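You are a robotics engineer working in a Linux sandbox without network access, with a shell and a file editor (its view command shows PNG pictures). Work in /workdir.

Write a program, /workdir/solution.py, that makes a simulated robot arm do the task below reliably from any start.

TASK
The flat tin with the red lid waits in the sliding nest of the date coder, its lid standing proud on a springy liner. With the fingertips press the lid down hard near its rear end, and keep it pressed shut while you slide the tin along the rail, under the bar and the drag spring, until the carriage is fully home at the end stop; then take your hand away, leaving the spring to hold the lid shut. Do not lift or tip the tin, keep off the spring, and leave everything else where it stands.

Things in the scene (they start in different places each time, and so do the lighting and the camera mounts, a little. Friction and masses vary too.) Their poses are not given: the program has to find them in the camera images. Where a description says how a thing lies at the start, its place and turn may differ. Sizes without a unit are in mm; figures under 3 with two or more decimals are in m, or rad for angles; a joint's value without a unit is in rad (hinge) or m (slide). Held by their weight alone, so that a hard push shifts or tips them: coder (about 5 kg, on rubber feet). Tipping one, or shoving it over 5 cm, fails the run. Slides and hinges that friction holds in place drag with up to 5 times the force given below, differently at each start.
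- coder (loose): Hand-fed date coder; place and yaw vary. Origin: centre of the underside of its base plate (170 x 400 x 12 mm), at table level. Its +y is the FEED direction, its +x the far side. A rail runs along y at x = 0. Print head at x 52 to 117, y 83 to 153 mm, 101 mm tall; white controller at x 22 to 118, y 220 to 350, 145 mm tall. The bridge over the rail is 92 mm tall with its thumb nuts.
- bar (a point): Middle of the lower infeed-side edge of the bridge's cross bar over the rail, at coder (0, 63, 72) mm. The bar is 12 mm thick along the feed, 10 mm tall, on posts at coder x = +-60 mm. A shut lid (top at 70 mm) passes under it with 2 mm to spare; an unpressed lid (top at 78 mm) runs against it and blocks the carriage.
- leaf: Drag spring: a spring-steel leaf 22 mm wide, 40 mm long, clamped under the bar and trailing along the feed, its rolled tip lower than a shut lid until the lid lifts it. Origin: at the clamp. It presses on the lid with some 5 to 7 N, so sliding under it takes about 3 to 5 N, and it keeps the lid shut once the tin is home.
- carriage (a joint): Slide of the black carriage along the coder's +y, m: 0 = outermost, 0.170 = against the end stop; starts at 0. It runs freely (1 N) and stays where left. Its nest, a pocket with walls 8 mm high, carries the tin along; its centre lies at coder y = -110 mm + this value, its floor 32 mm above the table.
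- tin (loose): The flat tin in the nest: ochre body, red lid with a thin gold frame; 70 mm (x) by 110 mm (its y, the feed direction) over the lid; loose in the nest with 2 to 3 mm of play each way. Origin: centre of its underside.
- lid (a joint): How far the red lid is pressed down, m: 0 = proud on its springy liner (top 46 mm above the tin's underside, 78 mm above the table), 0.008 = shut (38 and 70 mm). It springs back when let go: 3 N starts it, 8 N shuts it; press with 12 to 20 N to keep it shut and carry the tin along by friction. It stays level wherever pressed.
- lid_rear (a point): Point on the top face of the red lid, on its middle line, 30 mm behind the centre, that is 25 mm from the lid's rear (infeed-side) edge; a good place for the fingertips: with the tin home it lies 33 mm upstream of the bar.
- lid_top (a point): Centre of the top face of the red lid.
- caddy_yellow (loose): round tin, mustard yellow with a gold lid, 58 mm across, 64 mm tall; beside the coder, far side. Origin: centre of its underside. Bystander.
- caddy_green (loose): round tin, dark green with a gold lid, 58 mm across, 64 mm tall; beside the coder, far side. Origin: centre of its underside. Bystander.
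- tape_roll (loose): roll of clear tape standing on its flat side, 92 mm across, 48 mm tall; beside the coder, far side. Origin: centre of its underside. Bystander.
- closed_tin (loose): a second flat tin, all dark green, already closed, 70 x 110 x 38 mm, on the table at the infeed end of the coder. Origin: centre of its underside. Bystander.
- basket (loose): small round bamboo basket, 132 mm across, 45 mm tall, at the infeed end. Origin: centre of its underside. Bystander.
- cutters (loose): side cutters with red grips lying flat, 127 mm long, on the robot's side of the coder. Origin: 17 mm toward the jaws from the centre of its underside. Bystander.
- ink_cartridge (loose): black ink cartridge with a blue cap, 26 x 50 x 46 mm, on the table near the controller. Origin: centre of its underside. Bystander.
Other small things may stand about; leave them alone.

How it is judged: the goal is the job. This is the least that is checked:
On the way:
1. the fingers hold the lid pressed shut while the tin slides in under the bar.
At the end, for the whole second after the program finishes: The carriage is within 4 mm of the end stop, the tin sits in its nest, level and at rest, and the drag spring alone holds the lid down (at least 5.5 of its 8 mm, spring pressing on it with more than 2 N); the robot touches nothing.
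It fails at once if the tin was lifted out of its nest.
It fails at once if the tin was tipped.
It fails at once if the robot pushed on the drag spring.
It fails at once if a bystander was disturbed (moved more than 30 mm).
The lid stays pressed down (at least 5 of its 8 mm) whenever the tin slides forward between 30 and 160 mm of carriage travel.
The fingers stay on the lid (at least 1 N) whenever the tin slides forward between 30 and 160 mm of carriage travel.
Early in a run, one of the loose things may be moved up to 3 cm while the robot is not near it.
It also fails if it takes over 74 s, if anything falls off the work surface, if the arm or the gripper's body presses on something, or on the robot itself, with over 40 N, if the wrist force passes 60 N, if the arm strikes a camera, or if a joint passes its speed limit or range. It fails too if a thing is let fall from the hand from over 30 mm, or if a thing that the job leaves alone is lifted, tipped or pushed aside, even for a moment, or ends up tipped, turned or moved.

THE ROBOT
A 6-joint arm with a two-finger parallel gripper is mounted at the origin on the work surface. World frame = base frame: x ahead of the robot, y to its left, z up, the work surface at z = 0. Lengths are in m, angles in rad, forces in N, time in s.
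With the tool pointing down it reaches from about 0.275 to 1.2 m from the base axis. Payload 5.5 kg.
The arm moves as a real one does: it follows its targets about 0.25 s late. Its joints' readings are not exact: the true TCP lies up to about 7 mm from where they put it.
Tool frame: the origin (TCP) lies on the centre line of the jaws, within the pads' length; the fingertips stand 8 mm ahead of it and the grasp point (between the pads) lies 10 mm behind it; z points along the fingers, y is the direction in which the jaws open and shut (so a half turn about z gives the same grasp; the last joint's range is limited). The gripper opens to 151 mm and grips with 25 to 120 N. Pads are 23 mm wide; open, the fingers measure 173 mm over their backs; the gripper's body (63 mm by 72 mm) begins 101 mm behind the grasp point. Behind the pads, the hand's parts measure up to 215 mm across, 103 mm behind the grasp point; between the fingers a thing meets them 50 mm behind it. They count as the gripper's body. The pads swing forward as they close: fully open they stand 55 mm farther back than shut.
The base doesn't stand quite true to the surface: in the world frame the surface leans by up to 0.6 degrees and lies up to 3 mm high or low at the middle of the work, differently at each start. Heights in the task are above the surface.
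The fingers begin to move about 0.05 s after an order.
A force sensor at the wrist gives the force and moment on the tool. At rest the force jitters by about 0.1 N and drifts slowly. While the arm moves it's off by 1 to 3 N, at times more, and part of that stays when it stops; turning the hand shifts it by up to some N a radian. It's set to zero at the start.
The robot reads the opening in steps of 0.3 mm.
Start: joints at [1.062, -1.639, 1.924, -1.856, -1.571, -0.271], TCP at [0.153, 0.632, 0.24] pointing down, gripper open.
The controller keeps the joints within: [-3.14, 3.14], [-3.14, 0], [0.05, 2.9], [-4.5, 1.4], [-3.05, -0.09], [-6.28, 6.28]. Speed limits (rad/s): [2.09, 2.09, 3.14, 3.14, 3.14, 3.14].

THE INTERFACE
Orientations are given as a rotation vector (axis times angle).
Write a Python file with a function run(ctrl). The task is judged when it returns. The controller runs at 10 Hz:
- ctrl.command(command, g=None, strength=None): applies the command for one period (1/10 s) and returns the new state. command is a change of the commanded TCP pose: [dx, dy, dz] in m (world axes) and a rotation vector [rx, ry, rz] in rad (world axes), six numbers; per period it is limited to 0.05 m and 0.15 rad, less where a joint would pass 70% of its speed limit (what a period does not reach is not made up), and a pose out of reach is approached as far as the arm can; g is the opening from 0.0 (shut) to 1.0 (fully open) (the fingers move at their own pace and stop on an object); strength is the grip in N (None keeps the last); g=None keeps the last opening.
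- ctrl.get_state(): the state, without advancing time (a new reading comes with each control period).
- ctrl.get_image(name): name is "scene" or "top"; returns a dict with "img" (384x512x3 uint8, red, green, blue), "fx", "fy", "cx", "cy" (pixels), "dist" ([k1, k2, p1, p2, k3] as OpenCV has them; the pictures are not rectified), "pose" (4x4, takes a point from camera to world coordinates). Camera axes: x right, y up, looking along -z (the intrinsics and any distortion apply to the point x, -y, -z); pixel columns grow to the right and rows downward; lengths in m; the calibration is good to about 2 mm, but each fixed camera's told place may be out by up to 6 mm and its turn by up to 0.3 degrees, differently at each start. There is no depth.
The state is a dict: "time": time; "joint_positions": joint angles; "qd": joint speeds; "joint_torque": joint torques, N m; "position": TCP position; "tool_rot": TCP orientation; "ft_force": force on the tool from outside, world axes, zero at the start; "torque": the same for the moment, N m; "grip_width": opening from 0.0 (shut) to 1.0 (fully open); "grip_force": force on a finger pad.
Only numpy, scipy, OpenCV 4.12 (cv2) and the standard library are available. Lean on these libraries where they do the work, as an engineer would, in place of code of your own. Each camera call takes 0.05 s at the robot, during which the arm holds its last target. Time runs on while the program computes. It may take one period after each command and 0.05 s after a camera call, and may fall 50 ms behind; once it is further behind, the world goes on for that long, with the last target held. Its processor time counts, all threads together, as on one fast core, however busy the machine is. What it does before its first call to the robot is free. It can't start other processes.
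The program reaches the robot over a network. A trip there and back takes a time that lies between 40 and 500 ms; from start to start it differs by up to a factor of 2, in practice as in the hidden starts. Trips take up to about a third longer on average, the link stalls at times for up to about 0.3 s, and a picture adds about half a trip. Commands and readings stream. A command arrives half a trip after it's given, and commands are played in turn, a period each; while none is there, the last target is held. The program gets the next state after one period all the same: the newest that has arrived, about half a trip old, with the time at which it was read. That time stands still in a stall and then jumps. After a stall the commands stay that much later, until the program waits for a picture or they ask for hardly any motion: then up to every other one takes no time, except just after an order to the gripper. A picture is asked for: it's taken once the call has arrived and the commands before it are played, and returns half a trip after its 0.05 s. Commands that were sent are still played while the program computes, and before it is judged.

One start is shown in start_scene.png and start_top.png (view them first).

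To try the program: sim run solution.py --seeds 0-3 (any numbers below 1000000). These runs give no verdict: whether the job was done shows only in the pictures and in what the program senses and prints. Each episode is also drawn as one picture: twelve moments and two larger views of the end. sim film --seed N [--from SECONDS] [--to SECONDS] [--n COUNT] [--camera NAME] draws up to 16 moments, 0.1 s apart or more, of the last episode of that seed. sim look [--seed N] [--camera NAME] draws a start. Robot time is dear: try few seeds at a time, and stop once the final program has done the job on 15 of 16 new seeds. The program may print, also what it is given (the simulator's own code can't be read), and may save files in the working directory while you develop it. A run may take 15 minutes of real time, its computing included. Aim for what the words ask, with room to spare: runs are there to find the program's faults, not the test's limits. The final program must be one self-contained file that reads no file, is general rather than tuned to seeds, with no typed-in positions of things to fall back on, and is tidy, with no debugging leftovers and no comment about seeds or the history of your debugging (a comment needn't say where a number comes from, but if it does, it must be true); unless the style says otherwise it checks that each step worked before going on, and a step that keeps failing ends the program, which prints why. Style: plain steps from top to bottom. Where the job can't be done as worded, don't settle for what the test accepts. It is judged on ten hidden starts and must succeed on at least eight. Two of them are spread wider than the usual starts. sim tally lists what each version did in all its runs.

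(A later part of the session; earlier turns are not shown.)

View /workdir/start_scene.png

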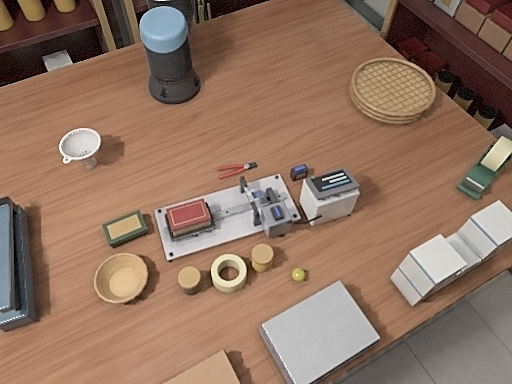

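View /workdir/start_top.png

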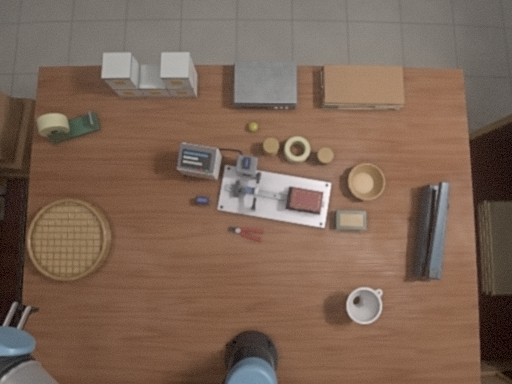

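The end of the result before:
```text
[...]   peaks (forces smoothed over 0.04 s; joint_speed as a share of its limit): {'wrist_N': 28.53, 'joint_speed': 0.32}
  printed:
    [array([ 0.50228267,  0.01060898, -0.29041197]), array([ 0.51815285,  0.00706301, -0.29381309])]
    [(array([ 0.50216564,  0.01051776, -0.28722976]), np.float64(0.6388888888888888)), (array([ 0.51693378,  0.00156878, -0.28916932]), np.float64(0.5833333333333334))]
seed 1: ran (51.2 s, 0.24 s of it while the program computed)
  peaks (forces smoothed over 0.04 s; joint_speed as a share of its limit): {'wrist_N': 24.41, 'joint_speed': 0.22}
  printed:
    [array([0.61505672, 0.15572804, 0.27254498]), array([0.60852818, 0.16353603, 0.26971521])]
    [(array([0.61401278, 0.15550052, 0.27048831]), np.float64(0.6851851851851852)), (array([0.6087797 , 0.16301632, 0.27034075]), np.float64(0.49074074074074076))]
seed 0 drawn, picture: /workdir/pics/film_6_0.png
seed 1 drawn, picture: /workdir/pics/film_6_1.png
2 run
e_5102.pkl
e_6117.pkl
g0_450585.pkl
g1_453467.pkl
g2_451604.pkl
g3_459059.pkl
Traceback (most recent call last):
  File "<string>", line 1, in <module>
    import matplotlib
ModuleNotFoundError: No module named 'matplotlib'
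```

```bash
cd /workdir; cat > l.py <<'E'
import pickle,sys,numpy as np,cv2
from scipy.spatial.transform import Rotation
np.set_printoptions(precision=1,suppress=True,linewidth=200)
rows=[]
for f in sys.argv[1:]:
    c,f0,log,ims=pickle.load(open(f,'rb')); R=Rotation.from_euler('z',c[2]).inv(); o=np.array([c[0],c[1],0]); print(f,f0)
    for i,(ph,t,s) in enumerate(log):
        if ph=='go' and i%10 or ph in('down','up') and i%3 or ph=='slide' and i%3: continue
        print(ph,round(s['time'],1),R.apply(t-o)*1e3,R.apply(s['position']-o)*1e3,R.apply(s['ft_force']-f0),round(s['grip_force']),round(s['grip_width'],3))
    for n in('scene','top'):
        rows.append(np.hstack([cv2.resize(ims[n,k]['img'][90:290,150:380],None,fx=2,fy=2,interpolation=cv2.INTER_CUBIC) for k in(1,2,3,4)]))
cv2.imwrite('o.png',np.vstack(rows)[:,:,::-1])
E
python3 l.py data/e_*
```

View /workdir/o.png

View /workdir/pics/film_6_0.png

```text
data/e_5102.pkl [-0.3 -0.   0.2]
go 1.1 [-520.9  493.1  240. ] [-521.3  493.7  240. ] [ 0.3  0.2 -0.2] 0 0.999
go 2.1 [-467.9  428.4  240. ] [-503.2  471.8  240.1] [ 0.1  0.  -1. ] 0 0.163
go 3.1 [-344.2  277.6  240. ] [-409.5  358.7  240.5] [-0.   1.2 -0.1] 0 0.0
go 4.1 [-192.    92.1  240. ] [-264.8  183.5  240.3] [ 0.3 -0.4  1.3] 0 0.0
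go 5.1 [-63.2 -64.9 240. ] [-119.6    6.1  240.1] [ 0.8 -0.7 -2. ] 0 0.0
go 6.1 [  -1.8 -139.8  240. ] [ -22.2 -114.4  240.1] [-0.1  0.9  0. ] 0 0.0
go 7.1 [  -0. -142.  175.] [   0.1 -142.   225.9] [-0.3 -0.   0.5] 0 0.0
go 8.1 [  -0. -142.  110.] [   0.1 -142.   122.3] [-0.4  0.9 -0.5] 0 0.0
zero 9.8 [  -0. -142.  110.] [   0. -142.  110.] [ 0.   0.1 -0.1] 0 0.0
zero 9.9 [  -0. -142.  110.] [  -0. -142.  110.] [-0.   0.1 -0. ] 0 -0.0
zero 10.0 [  -0. -142.  110.] [   0. -142.  110.] [-0.1 -0.   0. ] 0 -0.0
zero 10.1 [  -0. -142.  110.] [  -0. -142.  110.] [0.2 0.  0. ] 0 0.0
zero 10.2 [  -0. -142.  110.] [  -0. -142.  110.] [0. 0. 0.] 0 0.0
down 10.3 [  -0.  -142.   109.4] [  -0. -142.  110.] [ 0.  -0.  -0.1] 0 0.0
down 10.6 [  -0.  -142.   107.6] [   0.  -142.   109.9] [ 0.1 -0.   0.1] 0 -0.0
down 10.9 [  -0.  -142.   105.8] [   0.  -142.   108.7] [0.3 0.1 0.1] 0 -0.0
down 11.2 [  -0. -142.  104.] [   0.  -142.   106.9] [-0.4  0.2 -0.8] 0 0.0
down 11.5 [  -0.  -142.   102.2] [  -0.  -142.   105.1] [-0.2  0.  -0.6] 0 0.0
down 11.8 [  -0.  -142.   100.4] [  -0.  -142.   103.3] [ 0.1  0.  -0.4] 0 0.0
down 12.1 [  -0.  -142.    98.6] [   0.  -142.   101.5] [ 0.5  0.2 -0.3] 0 -0.0
down 12.4 [  -0.  -142.    96.8] [   0.  -142.    99.7] [-0.4  0.5 -0.4] 0 0.0
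down 12.7 [  -0. -142.   95.] [   0.  -142.    97.9] [ 0.1  0.3 -0.4] 0 0.0
down 13.0 [  -0.  -142.    93.2] [   0.  -142.    96.1] [ 0.7  0.1 -0.2] 0 0.0
down 13.3 [  -0.  -142.    91.4] [   0.  -142.    94.4] [ 0.4 -0.2 -0.2] 0 0.0
down 13.6 [  -0.  -142.    89.6] [   0.1 -142.    92.6] [-1.3  0.6  2.4] 1 0.0
press 13.9 [  -0.  -142.    88.2] [   0.1 -142.    90.9] [-1.7  0.5  3.5] 2 0.0
press 14.0 [  -0. -142.   88.] [   0.1 -142.    90.3] [-1.9  0.8  4. ] 2 0.0
press 14.1 [  -0.  -142.    87.8] [   0.1 -142.    89.7] [-1.8  0.9  4.4] 2 0.0
press 14.2 [  -0.  -142.    87.6] [   0.1 -142.    89.2] [-1.9  0.9  4.5] 2 0.0
press 14.3 [  -0.  -142.    87.4] [   0.2 -142.    88.8] [-2.3  1.   4.9] 2 0.0
press 14.4 [  -0.  -142.    87.2] [   0.1 -142.    88.5] [-2.1  1.1  5. ] 3 0.0
press 14.5 [  -0. -142.   87.] [   0.1 -142.    88.2] [-2.3  1.1  5.2] 3 0.0
press 14.6 [  -0.  -142.    86.8] [   0.1 -142.    88. ] [-2.2  0.8  5.2] 3 0.0
press 14.7 [  -0.  -142.    86.6] [   0.1 -142.    87.8] [-2.3  0.8  5.3] 3 0.0
press 14.8 [  -0.  -142.    86.4] [   0.2 -142.    87.6] [-2.4  1.   5.4] 3 0.0
press 14.9 [  -0.  -142.    86.2] [   0.1 -142.    87.4] [-2.2  0.8  5.3] 3 0.0
press 15.0 [  -0. -142.   86.] [   0.1 -142.    87.2] [-2.5  0.8  5.4] 3 0.0
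press 15.1 [  -0.  -142.    85.8] [   0.1 -142.    87. ] [-2.5  1.   5.8] 3 0.0
press 15.2 [  -0.  -142.    85.6] [   0.1 -142.    86.8] [-2.5  1.   5.9] 3 0.0
press 15.3 [  -0.  -142.    85.4] [   0.2 -142.    86.6] [-2.5  0.8  6. ] 3 0.0
press 15.4 [  -0.  -142.    85.2] [   0.1 -142.    86.4] [-2.8  0.8  6.2] 3 0.0
press 15.5 [  -0. -142.   85.] [   0.2 -142.    86.2] [-2.8  0.7  6.2] 3 0.0
press 15.6 [  -0.  -142.    84.8] [   0.2 -142.    86.1] [-2.2  0.9  6.4] 3 0.0
press 15.7 [  -0.  -142.    84.6] [   0.2 -142.    85.9] [-2.3  1.2  6.5] 3 0.0
press 15.8 [  -0.  -142.    84.4] [   0.2 -142.    85.7] [-2.5  1.1  6.5] 3 0.0
press 15.9 [  -0.  -142.    84.2] [   0.2 -142.    85.5] [-2.6  1.2  6.5] 3 0.0
press 16.0 [  -0. -142.   84.] [   0.2 -142.    85.3] [-2.8  1.2  6.7] 3 0.0
press 16.1 [  -0.  -142.    83.8] [   0.2 -142.    85.1] [-2.7  1.4  6.8] 4 0.0
press 16.2 [  -0.  -142.    83.6] [   0.2 -142.    84.9] [-2.8  1.3  7. ] 4 0.0
press 16.3 [  -0.  -142.    83.4] [   0.2 -142.    84.7] [-3.   1.4  7.1] 4 0.0
press 16.4 [  -0.  -142.    83.2] [   0.3 -142.1   84.6] [-3.3  1.1  9.6] 5 0.0
press 16.5 [  -0. -142.   83.] [   0.4 -142.1   84.5] [-4.   1.8 12.1] 6 0.0
press 16.6 [  -0.  -142.    82.8] [   0.5 -142.1   84.4] [-4.5  1.7 14.4] 7 0.0
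hold 16.7 [  -0.  -142.    82.8] [   0.6 -142.2   84.4] [-5.3  2.3 16.7] 8 0.0
hold 16.8 [  -0.  -142.    82.8] [   0.8 -142.2   84.3] [-5.7  2.3 18.9] 10 0.0
hold 16.9 [  -0.  -142.    82.8] [   0.9 -142.3   84.2] [-6.3  2.3 21.2] 11 0.0
hold 17.0 [  -0.  -142.    82.8] [   1.  -142.3   84.2] [-6.6  2.4 23. ] 12 0.0
hold 17.1 [  -0.  -142.    82.8] [   1.  -142.3   84.1] [-6.8  2.5 24. ] 12 0.0
hold 17.2 [  -0.  -142.    82.8] [   1.1 -142.3   84.1] [-6.9  2.5 24.2] 12 0.0
hold 17.3 [  -0.  -142.    82.8] [   1.1 -142.3   84.2] [-6.9  2.4 24.4] 12 0.0
hold 17.4 [  -0.  -142.    82.8] [   1.1 -142.3   84.1] [-7.   2.4 24.4] 12 0.0
hold 17.5 [  -0.  -142.    82.8] [   1.1 -142.3   84.1] [-7.1  2.4 24.7] 12 0.0
hold 17.6 [  -0.  -142.    82.8] [   1.1 -142.3   84.1] [-7.   2.4 24.6] 12 0.0
slide 18.7 [  -0. -140.   83.] [   1.1 -142.3   84.1] [-7.   2.4 24.5] 12 0.0
slide 19.0 [  -0.  -137.    83.2] [   1.1 -142.    84.2] [-6.6 -2.6 22.5] 11 0.0
slide 19.3 [  -0.  -134.    83.3] [   1.  -139.5   84.3] [-5.7 -2.3 19.6] 10 0.0
slide 19.6 [  -0.  -131.    83.4] [   1.  -136.5   84.4] [-3.8 -2.3 17.1] 9 0.0
slide 19.9 [  -0.  -128.    83.4] [   1.  -133.5   84.4] [-3.6 -2.5 16. ] 8 0.0
slide 20.2 [  -0.  -125.    83.3] [   1.  -130.5   84.4] [-3.4 -2.4 16.3] 8 0.0
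slide 20.5 [   0.  -122.    83.3] [   1.  -127.5   84.4] [-3.7 -2.5 16.4] 8 0.0
slide 20.8 [   0.  -119.    83.3] [   1.  -124.4   84.5] [-4.  -2.4 16.9] 9 0.0
slide 21.1 [   0.  -116.    83.3] [   1.  -121.4   84.4] [-4.5 -2.7 17.8] 9 0.0
slide 21.4 [   0.  -113.    83.3] [   1.  -118.4   84.4] [-4.8 -2.2 18.8] 9 0.0
slide 21.7 [   0.  -110.    83.4] [   1.  -115.4   84.5] [-4.8 -1.9 17.7] 9 0.0
slide 22.0 [   0.  -107.    83.4] [   1.  -112.4   84.5] [-4.4 -1.8 17.9] 9 0.0
slide 22.3 [   0.  -104.    83.4] [   1.  -109.4   84.5] [-4.6 -2.4 17.8] 9 0.0
slide 22.6 [   0.  -101.    83.4] [   1.  -106.4   84.5] [-4.2 -2.4 17.6] 9 0.0
slide 22.9 [  0.  -98.   83.5] [   1.  -103.4   84.5] [-4.  -1.8 17.3] 9 0.0
slide 23.2 [  0.  -95.   83.5] [   1.  -100.4   84.6] [-4.5 -2.5 17.6] 9 0.0
slide 23.5 [  0.  -92.   83.5] [  1.  -97.4  84.6] [-4.4 -2.4 17.9] 9 0.0
slide 23.8 [  0.  -89.   83.5] [  1.  -94.4  84.6] [-4.4 -2.5 17.8] 9 0.0
slide 24.1 [  0.  -86.   83.5] [  1.  -91.3  84.6] [-4.4 -2.4 16.8] 9 0.0
slide 24.4 [  0.  -83.   83.5] [  1.  -88.3  84.6] [-4.2 -2.7 17.7] 9 0.0
slide 24.7 [  0.  -80.   83.6] [  1.  -85.3  84.7] [-4.8 -2.  18.1] 9 0.0
slide 25.0 [  0.  -77.   83.6] [  1.  -82.3  84.7] [-4.9 -2.2 17.8] 9 0.0
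slide 25.3 [  0.  -74.   83.6] [  1.  -79.3  84.7] [-4.3 -2.8 17.6] 9 0.0
slide 25.6 [  0.  -71.   83.6] [  1.  -76.3  84.7] [-4.4 -2.4 17.6] 9 0.0
slide 25.9 [  0.  -68.   83.7] [  1.  -73.3  84.7] [-4.4 -2.4 18. ] 9 0.0
slide 26.2 [  0.  -65.   83.7] [  1.  -70.3  84.7] [-3.9 -2.9 17.5] 9 0.0
slide 26.5 [  0.  -62.   83.7] [  1.  -67.3  84.8] [-4.4 -2.8 17.5] 9 0.0
slide 26.8 [  0.  -59.   83.7] [  1.  -64.3  84.8] [-4.2 -3.1 16.9] 9 0.0
slide 27.1 [  0.  -56.   83.7] [  1.  -61.3  84.8] [-4.  -2.5 17.2] 9 0.0
slide 27.4 [  0.  -53.   83.7] [  1.  -58.2  84.8] [-4.3 -2.3 17.1] 9 0.0
slide 27.7 [  0.  -50.   83.8] [  1.  -55.2  84.8] [-4.6 -2.1 17.8] 9 0.0
slide 28.0 [  0.  -47.   83.8] [  1.  -52.2  84.8] [-4.7 -2.6 17.8] 9 0.0
slide 28.3 [  0.  -44.   83.8] [  1.  -49.2  84.9] [-5.1 -2.5 17.6] 9 0.0
slide 28.6 [  0.  -41.   83.8] [  1.  -46.2  84.9] [-4.3 -2.8 17.6] 9 0.0
slide 28.9 [  0.  -38.   83.9] [  1.  -43.2  84.9] [-4.6 -2.1 17.7] 9 0.0
slide 29.2 [  0.  -35.   83.9] [  1.  -40.2  84.9] [-3.8 -2.7 17.9] 9 0.0
slide 29.5 [  0.  -32.   83.9] [  1.  -37.2  85. ] [-4.5 -2.4 17.4] 9 0.0
slide 29.8 [  0.  -29.   83.9] [  1.  -34.2  85. ] [-4.4 -1.9 17.5] 9 0.0
slide 30.1 [  0.  -26.   83.9] [  1.  -31.2  85. ] [-4.3 -2.5 17.7] 9 0.0
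slide 30.4 [ -0. -23.  84.] [  1.  -28.2  85. ] [-4.2 -2.4 17.4] 9 0.0
slide 30.7 [ -0. -20.  84.] [  1.  -26.2  85. ] [-4.2 -2.5 18. ] 9 0.0
slide 31.0 [ -0. -17.  84.] [  1.  -23.7  85. ] [-4.6 -2.7 18.6] 9 0.0
slide 31.3 [ -0. -14.  84.] [  1.  -20.7  85.1] [-4.3 -2.1 17.4] 9 0.0
slide 31.6 [ -0.  -11.   84.1] [  1.  -17.7  85.1] [-4.3 -2.5 17.6] 9 0.0
slide 31.9 [-0.  -8.  84.1] [  1.  -14.7  85.1] [-4.3 -2.2 17.6] 9 0.0
slide 32.2 [-0.  -5.  84.1] [  1.  -11.7  85.1] [-4.2 -2.3 17.8] 9 0.0
slide 32.5 [-0.  -2.  84.1] [ 1.  -8.7 85.1] [-4.5 -2.2 17.6] 9 0.0
slide 32.8 [-0.   1.  84.1] [ 1.  -5.7 85.2] [-4.3 -2.5 18.2] 9 0.0
slide 33.1 [-0.   4.  84.1] [ 1.  -2.7 85.2] [-4.8 -2.5 18. ] 9 0.0
slide 33.4 [-0.   7.  84.2] [ 1.   0.3 85.2] [-4.1 -3.3 18.2] 9 0.0
slide 33.7 [-0.  10.  84.2] [ 1.   3.2 85.2] [-4.3 -3.7 17.9] 9 0.0
slide 34.0 [-0.  13.  84.2] [ 1.   6.2 85.2] [-4.6 -4.3 18.2] 9 0.0
slide 34.3 [-0.  16.  84.3] [ 1.   9.2 85.3] [-4.6 -4.6 17.9] 9 0.0
slide 34.6 [-0.  18.4 84.3] [ 1.  12.2 85.3] [-4.9 -4.1 18. ] 9 0.0
slide 34.9 [-0.  19.6 84.3] [ 1.  15.2 85.3] [-4.5 -3.6 17.9] 9 0.0
slide 35.2 [-0.  20.8 84.3] [ 1.  17.7 85.3] [-3.8 -4.  17.1] 9 0.0
slide 35.5 [-0.  22.  84.3] [ 1.  19.1 85.4] [-4.3 -3.8 17. ] 9 0.0
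slide 35.8 [-0.  23.2 84.3] [ 1.  20.3 85.4] [-3.9 -4.1 16.7] 9 0.0
slide 36.1 [-0.  24.4 84.3] [ 0.9 21.6 85.4] [-4.1 -3.6 17.4] 9 0.0
slide 36.4 [-0.  25.6 84.3] [ 1.  22.8 85.4] [-4.4 -3.8 17. ] 9 0.0
slide 36.7 [-0.  26.8 84.3] [ 1.  24.  85.4] [-4.5 -3.6 17.2] 9 0.0
slide 37.0 [-0.  28.  84.4] [ 1.  25.2 85.4] [-4.2 -3.3 17.6] 9 0.0
slide 37.3 [-0.  29.2 84.4] [ 1.  26.4 85.4] [-4.2 -3.8 17.8] 9 0.0
slide 37.6 [-0.  30.4 84.4] [ 1.  27.6 85.4] [-4.  -3.8 17.4] 9 0.0
slide 37.9 [-0.  31.6 84.4] [ 1.  28.8 85.4] [-4.3 -4.  17.5] 9 0.0
slide 38.2 [-0.  32.8 84.4] [ 1.1 29.7 85.5] [-2.1 -7.7 15.4] 8 0.0
slide 38.5 [-0.  34.  84.3] [ 1.2 30.9 85.5] [-0.3 -7.5 14.2] 7 0.0
slide 38.8 [-0.  35.2 84.3] [ 1.2 32.1 85.5] [ 0.1 -7.2 13.8] 7 0.0
slide 39.1 [-0.  36.4 84.2] [ 1.2 32.5 85.5] [ -1.5 -17.6  15.9] 8 0.0
end 39.4 [-0.  37.2 84.2] [ 1.3 33.5 85.4] [ -2.1 -19.1  17.1] 9 0.0
end 39.5 [-0.  37.2 84.2] [ 1.3 33.9 85.4] [ -2.1 -18.7  17.7] 9 0.0
end 39.6 [-0.  37.2 84.2] [ 1.4 34.2 85.4] [ -1.9 -20.3  17.6] 9 0.0
end 39.7 [-0.  37.2 84.2] [ 1.4 34.6 85.4] [ -2.  -20.6  18.1] 9 0.0
end 39.8 [-0.  37.2 84.2] [ 1.4 35.  85.4] [ -1.9 -20.7  18.2] 9 0.0
end 39.9 [-0.  37.2 84.2] [ 1.5 35.3 85.4] [ -1.8 -20.3  18.3] 9 0.0
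end 40.0 [-0.  37.2 84.2] [ 1.5 35.4 85.4] [ -2.  -20.7  18.2] 9 0.0
end 40.1 [-0.  37.2 84.2] [ 1.5 35.5 85.4] [ -1.8 -20.5  18.1] 9 0.0
up 41.2 [-0.  37.2 84.7] [ 1.5 35.5 85.4] [ -2.  -21.1  18.2] 9 0.0
up 41.5 [-0.  37.2 87.4] [ 1.4 35.8 85.5] [  0.1 -16.1  14.6] 8 0.0
up 41.8 [-0.  37.2 91.7] [ 0.4 37.1 86.1] [1.  0.1 1.2] 1 0.0
up 42.1 [-0.  37.2 96.6] [-0.  37.2 89.1] [ 0.5  0.6 -0.5] 0 0.0
up 42.4 [ -0.   37.2 100.9] [-0.  37.2 93.6] [ 0.2  0.  -0.4] 0 0.0
up 42.7 [ -0.   37.2 103.6] [ 0.  37.2 98.3] [ 0.6  0.1 -0.3] 0 -0.0
up 43.0 [ -0.   37.2 105.3] [  0.   37.2 102. ] [ 0.1  0.6 -0.3] 0 0.0
up 43.3 [ -0.   37.2 121.1] [ -0.   37.2 103.9] [ 0.2  0.3 -0.3] 0 -0.0
up 43.6 [ -0.   37.2 151.4] [ -0.1  37.2 111.1] [ 0.4  0.6 -1.2] 0 0.0
up 43.9 [ -0.   37.2 186.9] [  0.1  37.2 132.7] [-0.1 -0.8 -0.5] 0 0.0
up 44.2 [ -0.   37.2 217.2] [  0.3  37.2 164.9] [0.1 1.1 0.1] 0 -0.0
up 44.5 [ -0.   37.2 233.1] [  0.4  37.2 198.4] [ 0.3  1.1 -0.8] 0 -0.0
up 44.8 [ -1.6  31.9 234.2] [  0.2  37.2 223.1] [ 0.1  0.2 -0.5] 0 0.0
up 45.1 [ -9.5   5.  234.7] [ -0.3  36.  232.7] [ 0.6  0.1 -0. ] 0 0.0
up 45.4 [-23.2 -41.1 235.5] [ -4.5  21.6 234.3] [ 0.7  0.2 -1.3] 0 0.0
up 45.7 [-40.6 -99.8 236.5] [-14.4 -13.  235.2] [-0.5  0.6 -1. ] 0 0.0
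up 46.0 [ -59.4 -163.   237.6] [-29.1 -64.1 236.1] [ 0.5 -0.6 -0.6] 0 0.0
up 46.3 [ -76.8 -221.7  238.6] [ -46.7 -124.5  237.2] [ 1.4 -0.  -0.4] 0 -0.0
up 46.6 [ -90.5 -267.8  239.4] [ -64.8 -185.8  238.1] [0.4 1.1 0.1] 0 0.0
up 46.9 [ -98.4 -294.7  239.9] [ -81.  -239.3  239. ] [-0.3  1.8 -0.7] 0 0.0
up 47.2 [-100. -300.  240.] [ -92.9 -277.8  239.6] [ 0.1 -0.2 -0. ] 0 0.0
up 47.5 [-100. -300.  240.] [ -98.7 -296.1  239.9] [-0.1 -0.1 -0.6] 0 0.0
data/e_6117.pkl [0.1 0.5 0.4]
go 1.0 [-315.2  577.   240. ] [-315.5  577.7  240. ] [-0.3 -0.4 -0.3] 0 0.999
go 2.0 [-280.6  498.2  240. ] [-302.7  548.9  240. ] [-0.1  0.3 -0.6] 0 0.135
go 3.0 [-200.9  316.3  240. ] [-240.6  408.9  240.2] [-1.4 -0.2 -0.8] 0 -0.0
go 4.0 [-105.3   98.2  240. ] [-148.1  199.2  240. ] [-0.5  0.5 -1.6] 0 0.0
go 5.0 [-29.  -75.9 240. ] [-59.6  -3.9 240.2] [-1.1 -0.8  0.6] 0 0.0
go 6.0 [  -0. -142.  240.] [  -7.  -125.8  240. ] [-1.2 -0.9  0.1] 0 0.0
go 7.0 [  -0.  -142.   157.2] [   0.2 -142.1  209. ] [-0.  -0.4  0. ] 0 0.0
go 8.0 [  -0. -142.  110.] [  -0.  -142.   115.1] [ 0.1 -0.1 -0. ] 0 0.0
zero 9.6 [  -0. -142.  110.] [   0. -142.  110.] [-0.  -0.1  0.1] 0 -0.0
zero 9.7 [  -0. -142.  110.] [   0. -142.  110.] [ 0.1 -0.   0. ] 0 -0.0
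zero 9.8 [  -0. -142.  110.] [  -0. -142.  110.] [-0. -0.  0.] 0 0.0
zero 9.9 [  -0. -142.  110.] [  -0. -142.  110.] [ 0.  -0.   0.1] 0 0.0
zero 10.0 [  -0. -142.  110.] [  -0. -142.  110.] [0. 0. 0.] 0 0.0
down 10.2 [  -0.  -142.   108.8] [  -0. -142.  110.] [-0.1 -0.1  0. ] 0 0.0
down 10.5 [  -0. -142.  107.] [   0.  -142.   109.5] [ 0.2 -0.2  0. ] 0 0.0
down 10.8 [  -0.  -142.   105.2] [   0. -142.  108.] [ 0.1 -0.  -0.2] 0 0.0
down 11.1 [  -0.  -142.   103.4] [  -0.  -142.   106.2] [ 0.3 -0.   0. ] 0 0.0
down 11.4 [  -0.  -142.   101.6] [  -0.  -142.   104.4] [ 0.6 -0.3 -0.2] 0 0.0
down 11.7 [  -0.  -142.    99.8] [   0.  -142.   102.6] [ 0.1 -0.7 -0.5] 0 0.0
down 12.0 [  -0. -142.   98.] [  -0.  -142.   100.8] [ 0.1 -1.  -0.4] 0 -0.0
down 12.3 [  -0.  -142.    96.2] [   0. -142.   99.] [ 0.1 -0.3 -0.4] 0 -0.0
down 12.6 [  -0.  -142.    94.4] [   0.  -142.    97.2] [ 0.1 -0.2  0.4] 0 0.0
down 12.9 [  -0.  -142.    92.6] [  -0.  -142.    95.4] [ 0.1 -0.  -0. ] 0 0.0
down 13.2 [  -0.  -142.    90.8] [   0.  -142.    93.6] [ 0.  -0.   0.1] 0 0.0
down 13.5 [  -0. -142.   89.] [   0.  -142.    91.8] [-0.  -0.2  0.2] 0 0.0
down 13.8 [  -0.  -142.    87.2] [   0.1 -142.    90.1] [-0.6  0.5  2.5] 1 0.0
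press 14.1 [  -0.  -142.    85.8] [   0.1 -142.1   88.4] [-0.9  0.8  3.5] 2 0.0
press 14.2 [  -0.  -142.    85.6] [   0.1 -142.1   87.8] [-0.9  0.8  4.2] 2 0.0
press 14.3 [  -0.  -142.    85.4] [   0.1 -142.1   87.2] [-1.2  0.8  4.3] 2 0.0
press 14.4 [  -0.  -142.    85.2] [   0.1 -142.1   86.7] [-1.6  0.9  4.6] 2 0.0
press 14.5 [  -0. -142.   85.] [   0.2 -142.1   86.4] [-1.6  1.1  4.4] 2 0.0
press 14.6 [  -0.  -142.    84.8] [   0.2 -142.1   86.1] [-1.5  1.1  4.7] 3 0.0
press 14.7 [  -0.  -142.    84.6] [   0.2 -142.1   85.9] [-1.1  0.8  4.7] 3 0.0
press 14.8 [  -0.  -142.    84.4] [   0.2 -142.1   85.7] [-1.4  0.9  4.9] 3 0.0
press 14.9 [  -0.  -142.    84.2] [   0.2 -142.1   85.5] [-1.5  0.9  5.2] 3 0.0
press 15.0 [  -0. -142.   84.] [   0.2 -142.1   85.3] [-1.6  0.9  5.4] 3 0.0
press 15.1 [  -0.  -142.    83.8] [   0.2 -142.1   85.1] [-1.5  1.   5.4] 3 0.0
press 15.2 [  -0.  -142.    83.6] [   0.2 -142.1   84.9] [-1.8  0.8  5.5] 3 0.0
press 15.3 [  -0.  -142.    83.4] [   0.2 -142.1   84.7] [-1.8  1.1  5.4] 3 0.0
press 15.4 [  -0.  -142.    83.2] [   0.2 -142.1   84.5] [-1.7  0.6  5.6] 3 0.0
press 15.5 [  -0. -142.   83.] [   0.2 -142.1   84.3] [-1.8  0.7  5.9] 3 0.0
press 15.6 [  -0.  -142.    82.8] [   0.2 -142.1   84.1] [-1.9  0.8  5.9] 3 0.0
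press 15.7 [  -0.  -142.    82.6] [   0.2 -142.1   83.9] [-2.   0.8  5.9] 3 0.0
press 15.8 [  -0.  -142.    82.4] [   0.2 -142.1   83.7] [-1.9  0.9  5.8] 3 0.0
press 15.9 [  -0.  -142.    82.2] [   0.3 -142.1   83.5] [-2.1  0.8  6.1] 3 0.0
press 16.0 [  -0. -142.   82.] [   0.3 -142.1   83.4] [-2.1  0.8  6.2] 3 0.0
press 16.1 [  -0.  -142.    81.8] [   0.2 -142.1   83.1] [-2.4  0.8  6.3] 3 0.0
press 16.2 [  -0.  -142.    81.6] [   0.3 -142.1   83. ] [-2.3  0.8  6.5] 3 0.0
press 16.3 [  -0.  -142.    81.4] [   0.3 -142.2   82.8] [-2.2  1.   6.7] 4 0.0
press 16.4 [  -0.  -142.    81.2] [   0.3 -142.2   82.6] [-2.4  0.8  7.1] 4 0.0
press 16.5 [  -0. -142.   81.] [   0.3 -142.1   82.4] [-2.5  0.9  6.9] 4 0.0
press 16.6 [  -0.  -142.    80.8] [   0.4 -142.2   82.3] [-2.3  1.1  9.2] 5 0.0
press 16.7 [  -0.  -142.    80.6] [   0.5 -142.3   82.2] [-2.9  1.3 11.2] 6 0.0
press 16.8 [  -0.  -142.    80.4] [   0.6 -142.3   82.2] [-3.1  1.3 13.1] 7 0.0
hold 16.9 [  -0.  -142.    80.4] [   0.7 -142.4   82.1] [-3.5  1.6 15. ] 8 0.0
hold 17.0 [  -0.  -142.    80.4] [   0.8 -142.4   82. ] [-3.8  1.7 17. ] 9 0.0
hold 17.1 [  -0.  -142.    80.4] [   0.9 -142.5   82. ] [-4.1  1.8 18.7] 10 0.0
hold 17.2 [  -0.  -142.    80.4] [   1.  -142.5   82. ] [-4.1  2.2 20. ] 10 0.0
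hold 17.3 [  -0.  -142.    80.4] [   1.1 -142.6   81.9] [-4.4  2.3 20.9] 10 0.0
hold 17.4 [  -0.  -142.    80.4] [   1.1 -142.6   81.9] [-4.3  2.2 20.9] 11 0.0
hold 17.5 [  -0.  -142.    80.4] [   1.1 -142.6   81.9] [-4.3  2.4 21.2] 11 0.0
hold 17.6 [  -0.  -142.    80.4] [   1.1 -142.6   81.9] [-4.4  2.3 21.2] 11 0.0
hold 17.7 [  -0.  -142.    80.4] [   1.1 -142.6   81.9] [-4.5  2.3 21.3] 11 0.0
hold 17.8 [  -0.  -142.    80.4] [   1.1 -142.6   81.9] [-4.4  2.3 21.3] 11 0.0
slide 18.8 [  -0.  -140.    80.5] [   1.1 -142.6   81.9] [-4.4  2.3 21.4] 11 0.0
slide 19.1 [  -0.  -137.    80.6] [   1.1 -142.2   82. ] [-2.8 -3.5 17.4] 9 0.0
slide 19.4 [  -0.  -134.    80.6] [   1.3 -139.7   82.1] [-0.5 -4.  14.6] 8 0.0
slide 19.6 [  -0.  -131.    80.5] [   1.3 -136.7   82.1] [-0.6 -4.1 14.5] 7 0.0
slide 19.9 [  -0.  -128.    80.4] [   1.3 -133.7   82.1] [-0.6 -4.2 15. ] 8 0.0
slide 20.2 [  -0.  -125.    80.4] [   1.3 -130.7   82. ] [-0.9 -4.  15.9] 8 0.0
slide 20.6 [  -0.  -122.    80.3] [   1.3 -127.7   82. ] [-1.2 -4.3 16.8] 9 0.0
slide 20.9 [  -0.  -119.    80.3] [   1.4 -124.8   82. ] [-1.8 -4.5 17.4] 9 0.0
slide 21.1 [  -0.  -116.    80.4] [   1.4 -121.8   82. ] [-1.5 -4.4 17. ] 9 0.0
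slide 21.4 [  -0.  -113.    80.4] [   1.4 -118.8   82. ] [-1.4 -4.2 17.7] 9 0.0
slide 21.8 [  -0.  -110.    80.4] [   1.4 -115.7   82. ] [-1.3 -4.2 17.5] 9 0.0
slide 22.1 [  -0.  -107.    80.4] [   1.4 -112.7   82. ] [-1.1 -4.4 17.1] 9 0.0
slide 22.4 [  -0.  -104.    80.4] [   1.4 -109.7   82. ] [-1.2 -4.2 17.3] 9 0.0
slide 22.6 [  -0.  -101.    80.4] [   1.4 -106.7   82. ] [-1.3 -4.  17.3] 9 0.0
slide 22.9 [ -0.  -98.   80.4] [   1.4 -103.7   82. ] [-0.3 -3.6 17.6] 9 0.0
slide 23.2 [ -0.  -95.   80.4] [   1.4 -100.7   82. ] [-0.7 -3.9 17. ] 9 0.0
slide 23.6 [ -0.  -92.   80.4] [  1.4 -97.7  82. ] [-0.5 -3.8 16.9] 9 0.0
slide 23.9 [ -0.  -89.   80.4] [  1.5 -94.7  82.1] [-0.4 -4.3 16.9] 9 0.0
slide 24.1 [ -0.  -86.   80.4] [  1.4 -91.7  82. ] [-0.8 -3.9 16.9] 9 0.0
slide 24.4 [ -0.  -83.   80.4] [  1.5 -88.7  82.1] [-0.8 -3.9 17.1] 9 0.0
slide 24.8 [ -0.  -80.   80.4] [  1.5 -85.7  82. ] [-0.1 -3.7 16.4] 9 0.0
slide 25.1 [ -0.  -77.   80.4] [  1.5 -82.7  82.1] [-0.5 -4.  17. ] 9 0.0
slide 25.4 [ -0.  -74.   80.4] [  1.5 -79.7  82.1] [-0.4 -3.8 17.2] 9 0.0
slide 25.6 [ -0.  -71.   80.4] [  1.5 -76.6  82.1] [-0.4 -3.9 16.9] 9 0.0
slide 25.9 [ -0.  -68.   80.4] [  1.5 -73.6  82.1] [-0.  -3.7 17.3] 9 0.0
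slide 26.2 [ -0.  -65.   80.4] [  1.5 -70.6  82.1] [ 0.  -4.2 16.7] 9 0.0
slide 26.6 [ -0.  -62.   80.4] [  1.5 -67.6  82.1] [-0.6 -4.4 16.7] 9 0.0
slide 26.9 [ -0.  -59.   80.4] [  1.6 -64.6  82.1] [-0.7 -4.1 17.4] 9 0.0
slide 27.1 [ -0.  -56.   80.4] [  1.6 -61.6  82.1] [-0.3 -4.6 17.1] 9 0.0
slide 27.4 [ -0.  -53.   80.4] [  1.6 -58.6  82.1] [-0.1 -3.8 16.5] 9 0.0
slide 27.8 [ -0.  -50.   80.4] [  1.6 -55.6  82.1] [-0.3 -3.8 17.2] 9 0.0
slide 28.1 [ -0.  -47.   80.4] [  1.6 -52.6  82.1] [ 0.3 -3.9 17.1] 9 0.0
slide 28.4 [ -0.  -44.   80.4] [  1.6 -49.6  82.1] [ 0.5 -4.4 17. ] 9 0.0
slide 28.6 [ -0.  -41.   80.4] [  1.6 -46.6  82.1] [-0.2 -4.5 17.2] 9 0.0
slide 28.9 [ -0.  -38.   80.4] [  1.6 -43.6  82.1] [ 0.2 -3.8 16.8] 9 0.0
slide 29.2 [ -0.  -35.   80.4] [  1.6 -40.6  82.1] [ 0.2 -3.6 16.7] 9 0.0
slide 29.6 [ -0.  -32.   80.4] [  1.6 -37.6  82.1] [ 0.4 -3.8 17.3] 9 0.0
slide 29.9 [ -0.  -29.   80.4] [  1.6 -34.6  82.1] [ 0.3 -4.2 17.2] 9 0.0
slide 30.1 [ -0.  -26.   80.4] [  1.7 -31.6  82.1] [-0.2 -4.  17.4] 9 0.0
slide 30.4 [ -0.  -23.   80.4] [  1.6 -28.5  82.1] [ 0.9 -3.7 17. ] 9 0.0
slide 30.8 [ -0.  -20.   80.4] [  1.7 -25.5  82.1] [ 0.2 -3.5 16.7] 9 0.0
slide 31.1 [ -0.  -17.   80.4] [  1.7 -22.6  82.1] [ 0.6 -3.8 16.7] 9 0.0
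slide 31.4 [ -0.  -14.   80.4] [  1.7 -19.5  82.1] [ 0.4 -4.2 17.2] 9 0.0
slide 31.6 [ -0.  -11.   80.4] [  1.7 -16.5  82.1] [ 0.2 -4.  17.2] 9 0.0
slide 31.9 [-0.  -8.  80.4] [  1.7 -13.5  82.1] [ 0.3 -3.5 16.9] 9 0.0
slide 32.2 [-0.  -5.  80.4] [  1.7 -10.5  82.1] [ 0.1 -4.1 17. ] 9 0.0
slide 32.5 [-0.  -2.  80.4] [ 1.7 -7.5 82.2] [ 0.3 -3.8 17.1] 9 0.0
slide 32.9 [-0.   1.  80.4] [ 1.7 -4.5 82.2] [ 0.6 -4.  17.3] 9 0.0
slide 33.1 [-0.   4.  80.4] [ 1.7 -1.5 82.2] [ 0.3 -3.9 17.2] 9 0.0
slide 33.5 [-0.   7.  80.5] [ 1.7  1.4 82.2] [ 1.  -4.9 16.9] 9 0.0
slide 33.8 [-0.  10.  80.4] [ 1.7  4.4 82.2] [ 0.8 -5.1 16.3] 8 0.0
slide 34.0 [-0.  13.  80.4] [ 1.8  7.4 82.2] [ 0.8 -5.7 16.5] 8 0.0
slide 34.4 [-0.  16.  80.4] [ 1.8 10.4 82.2] [ 0.8 -6.  16.9] 9 0.0
slide 34.6 [-0.  18.4 80.4] [ 1.8 13.4 82.2] [ 0.8 -5.6 17.6] 9 0.0
slide 35.0 [-0.  19.6 80.4] [ 1.8 16.3 82.2] [ 0.9 -5.7 17.2] 9 0.0
slide 35.2 [-0.  20.8 80.4] [ 1.8 18.  82.2] [ 0.8 -5.4 17.3] 9 0.0
slide 35.5 [-0.  22.  80.4] [ 1.8 19.2 82.2] [ 0.8 -5.3 17.1] 9 0.0
slide 35.9 [-0.  23.2 80.4] [ 1.8 20.4 82.2] [ 1.  -4.9 17.1] 9 0.0
slide 36.1 [-0.  24.4 80.5] [ 1.8 21.6 82.2] [ 0.8 -4.9 16.9] 9 0.0
slide 36.5 [-0.  25.6 80.5] [ 1.8 22.9 82.2] [ 0.8 -4.9 17.2] 9 0.0
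slide 36.8 [-0.  26.8 80.5] [ 1.8 24.1 82.2] [ 1.1 -5.  17. ] 9 0.0
slide 37.0 [-0.  28.  80.4] [ 1.8 25.3 82.2] [ 0.9 -5.3 17. ] 9 0.0
slide 37.4 [-0.  29.2 80.4] [ 1.8 26.5 82.2] [ 1.3 -5.  16.8] 9 0.0
slide 37.6 [-0.  30.4 80.4] [ 1.8 27.7 82.2] [ 1.5 -5.  16.7] 9 0.0
slide 38.0 [-0.  31.6 80.4] [ 1.8 28.9 82.2] [ 1.1 -4.6 17. ] 9 0.0
slide 38.2 [-0.  32.8 80.4] [ 1.8 29.9 82.2] [ 0.6 -6.8 17.5] 9 0.0
slide 38.5 [-0.  34.  80.5] [ 1.8 31.1 82.2] [ 0.7 -6.8 17.3] 9 0.0
slide 38.9 [-0.  35.2 80.5] [ 1.7 32.3 82.2] [ 0.7 -7.  17.5] 9 0.0
slide 39.1 [-0.  36.4 80.5] [ 1.8 33.  82.3] [  0.4 -13.1  16.4] 8 0.0
slide 39.5 [-0.  37.6 80.4] [ 1.7 33.9 82.3] [ -0.1 -15.9  15.7] 8 0.0
slide 39.8 [-0.  38.8 80.4] [ 1.8 35.1 82.3] [ -0.1 -16.   16.2] 8 0.0
slide 40.0 [-0.  40.  80.4] [ 1.8 36.2 82.2] [ -0.5 -17.   16.3] 8 0.0
slide 40.4 [-0.  41.2 80.4] [ 1.8 37.4 82.3] [ -0.6 -16.1  16.7] 8 0.0
slide 40.6 [-0.  42.4 80.4] [ 1.8 38.5 82.2] [ -0.5 -17.4  16.9] 9 0.0
end 41.0 [-0.  43.2 80.4] [ 1.8 39.8 82.2] [ -0.2 -16.5  17.2] 9 0.0
end 41.0 [-0.  43.2 80.4] [ 1.9 40.2 82.3] [  0.2 -16.3  17. ] 9 0.0
end 41.1 [-0.  43.2 80.4] [ 1.9 40.6 82.3] [  0.1 -16.7  17.1] 9 0.0
end 41.2 [-0.  43.2 80.4] [ 1.8 40.9 82.2] [  0.  -17.6  17.2] 9 0.0
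end 41.4 [-0.  43.2 80.4] [ 1.9 41.  82.3] [  0.2 -17.1  17.3] 9 0.0
end 41.5 [-0.  43.2 80.4] [ 1.8 41.1 82.2] [ -0.1 -17.6  17.2] 9 0.0
end 41.5 [-0.  43.2 80.4] [ 1.8 41.2 82.2] [ -0.1 -17.1  17.3] 9 0.0
end 41.6 [-0.  43.2 80.4] [ 1.9 41.2 82.3] [ -0.2 -17.2  17.1] 9 0.0
up 42.6 [-0.  43.2 80.9] [ 1.9 41.1 82.3] [ -0.  -17.3  17.1] 9 0.0
up 42.9 [-0.  43.2 83.6] [ 1.8 41.4 82.3] [  1.3 -13.9  13.9] 7 0.0
up 43.2 [-0.  43.2 87.9] [ 0.6 42.9 82.7] [ 0.9 -0.4  1.3] 1 -0.0
up 43.5 [-0.  43.2 92.8] [-0.  43.2 85.6] [-0.   0.1 -0.4] 0 -0.0
up 43.8 [-0.  43.2 97.1] [ 0.  43.2 90.2] [ 0.8 -0.4 -0.5] 0 0.0
up 44.1 [-0.  43.2 99.8] [ 0.  43.2 94.8] [ 0.1 -0.4 -0.2] 0 0.0
up 44.4 [ -0.   43.2 101.5] [ 0.  43.2 98.4] [-0.2 -0.1 -0.3] 0 0.0
up 44.7 [ -0.   43.2 117.3] [ -0.   43.2 100.3] [ 0.  -0.3 -1.3] 0 0.0
up 45.0 [ -0.   43.2 147.6] [ -0.1  43.2 108.5] [ 0.5 -0.4 -1.5] 0 0.0
up 45.3 [ -0.   43.2 183.2] [  0.1  43.2 131.3] [ 0.3  0.  -1.3] 0 0.0
up 45.6 [ -0.   43.2 213.4] [  0.3  43.1 164. ] [-0.2 -1.2  0.1] 0 0.0
up 45.9 [ -0.   43.2 229.3] [  0.3  43.1 197.1] [ 0.4  0.  -0.3] 0 0.0
up 46.2 [ -1.6  37.8 230.5] [  0.2  43.1 220.8] [ 0.3 -0.1  0.3] 0 0.0
up 46.5 [ -9.5  10.4 231.3] [ -0.4  41.4 229.2] [-0.2  0.3  0.3] 0 0.0
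up 46.8 [-23.2 -36.5 232.6] [ -5.1  25.2 230.7] [ 0.7  0.3 -1. ] 0 0.0
up 47.1 [-40.6 -96.2 234.3] [-15.5 -11.4 231.9] [ 0.4  0.9 -0.9] 0 0.0
up 47.4 [ -59.4 -160.6  236.1] [-30.6 -64.3 233.4] [ 0.9 -0.9  0.3] 0 0.0
up 47.7 [ -76.8 -220.3  237.8] [ -48.4 -126.2  235.1] [0.  1.1 0.1] 0 0.0
up 48.0 [ -90.5 -267.2  239.1] [ -66.5 -188.2  236.9] [ 1.  -1.   1.3] 0 -0.0
up 48.3 [ -98.4 -294.6  239.8] [ -82.4 -241.9  238.4] [-0.1 -0.9 -0.1] 0 -0.0
up 48.6 [-100. -300.  240.] [ -93.8 -279.7  239.4] [-0.8 -0.5 -0.7] 0 -0.0
up 48.9 [-100. -300.  240.] [ -98.9 -296.7  239.9] [ 0.4 -0.3 -0.1] 0 -0.0
```

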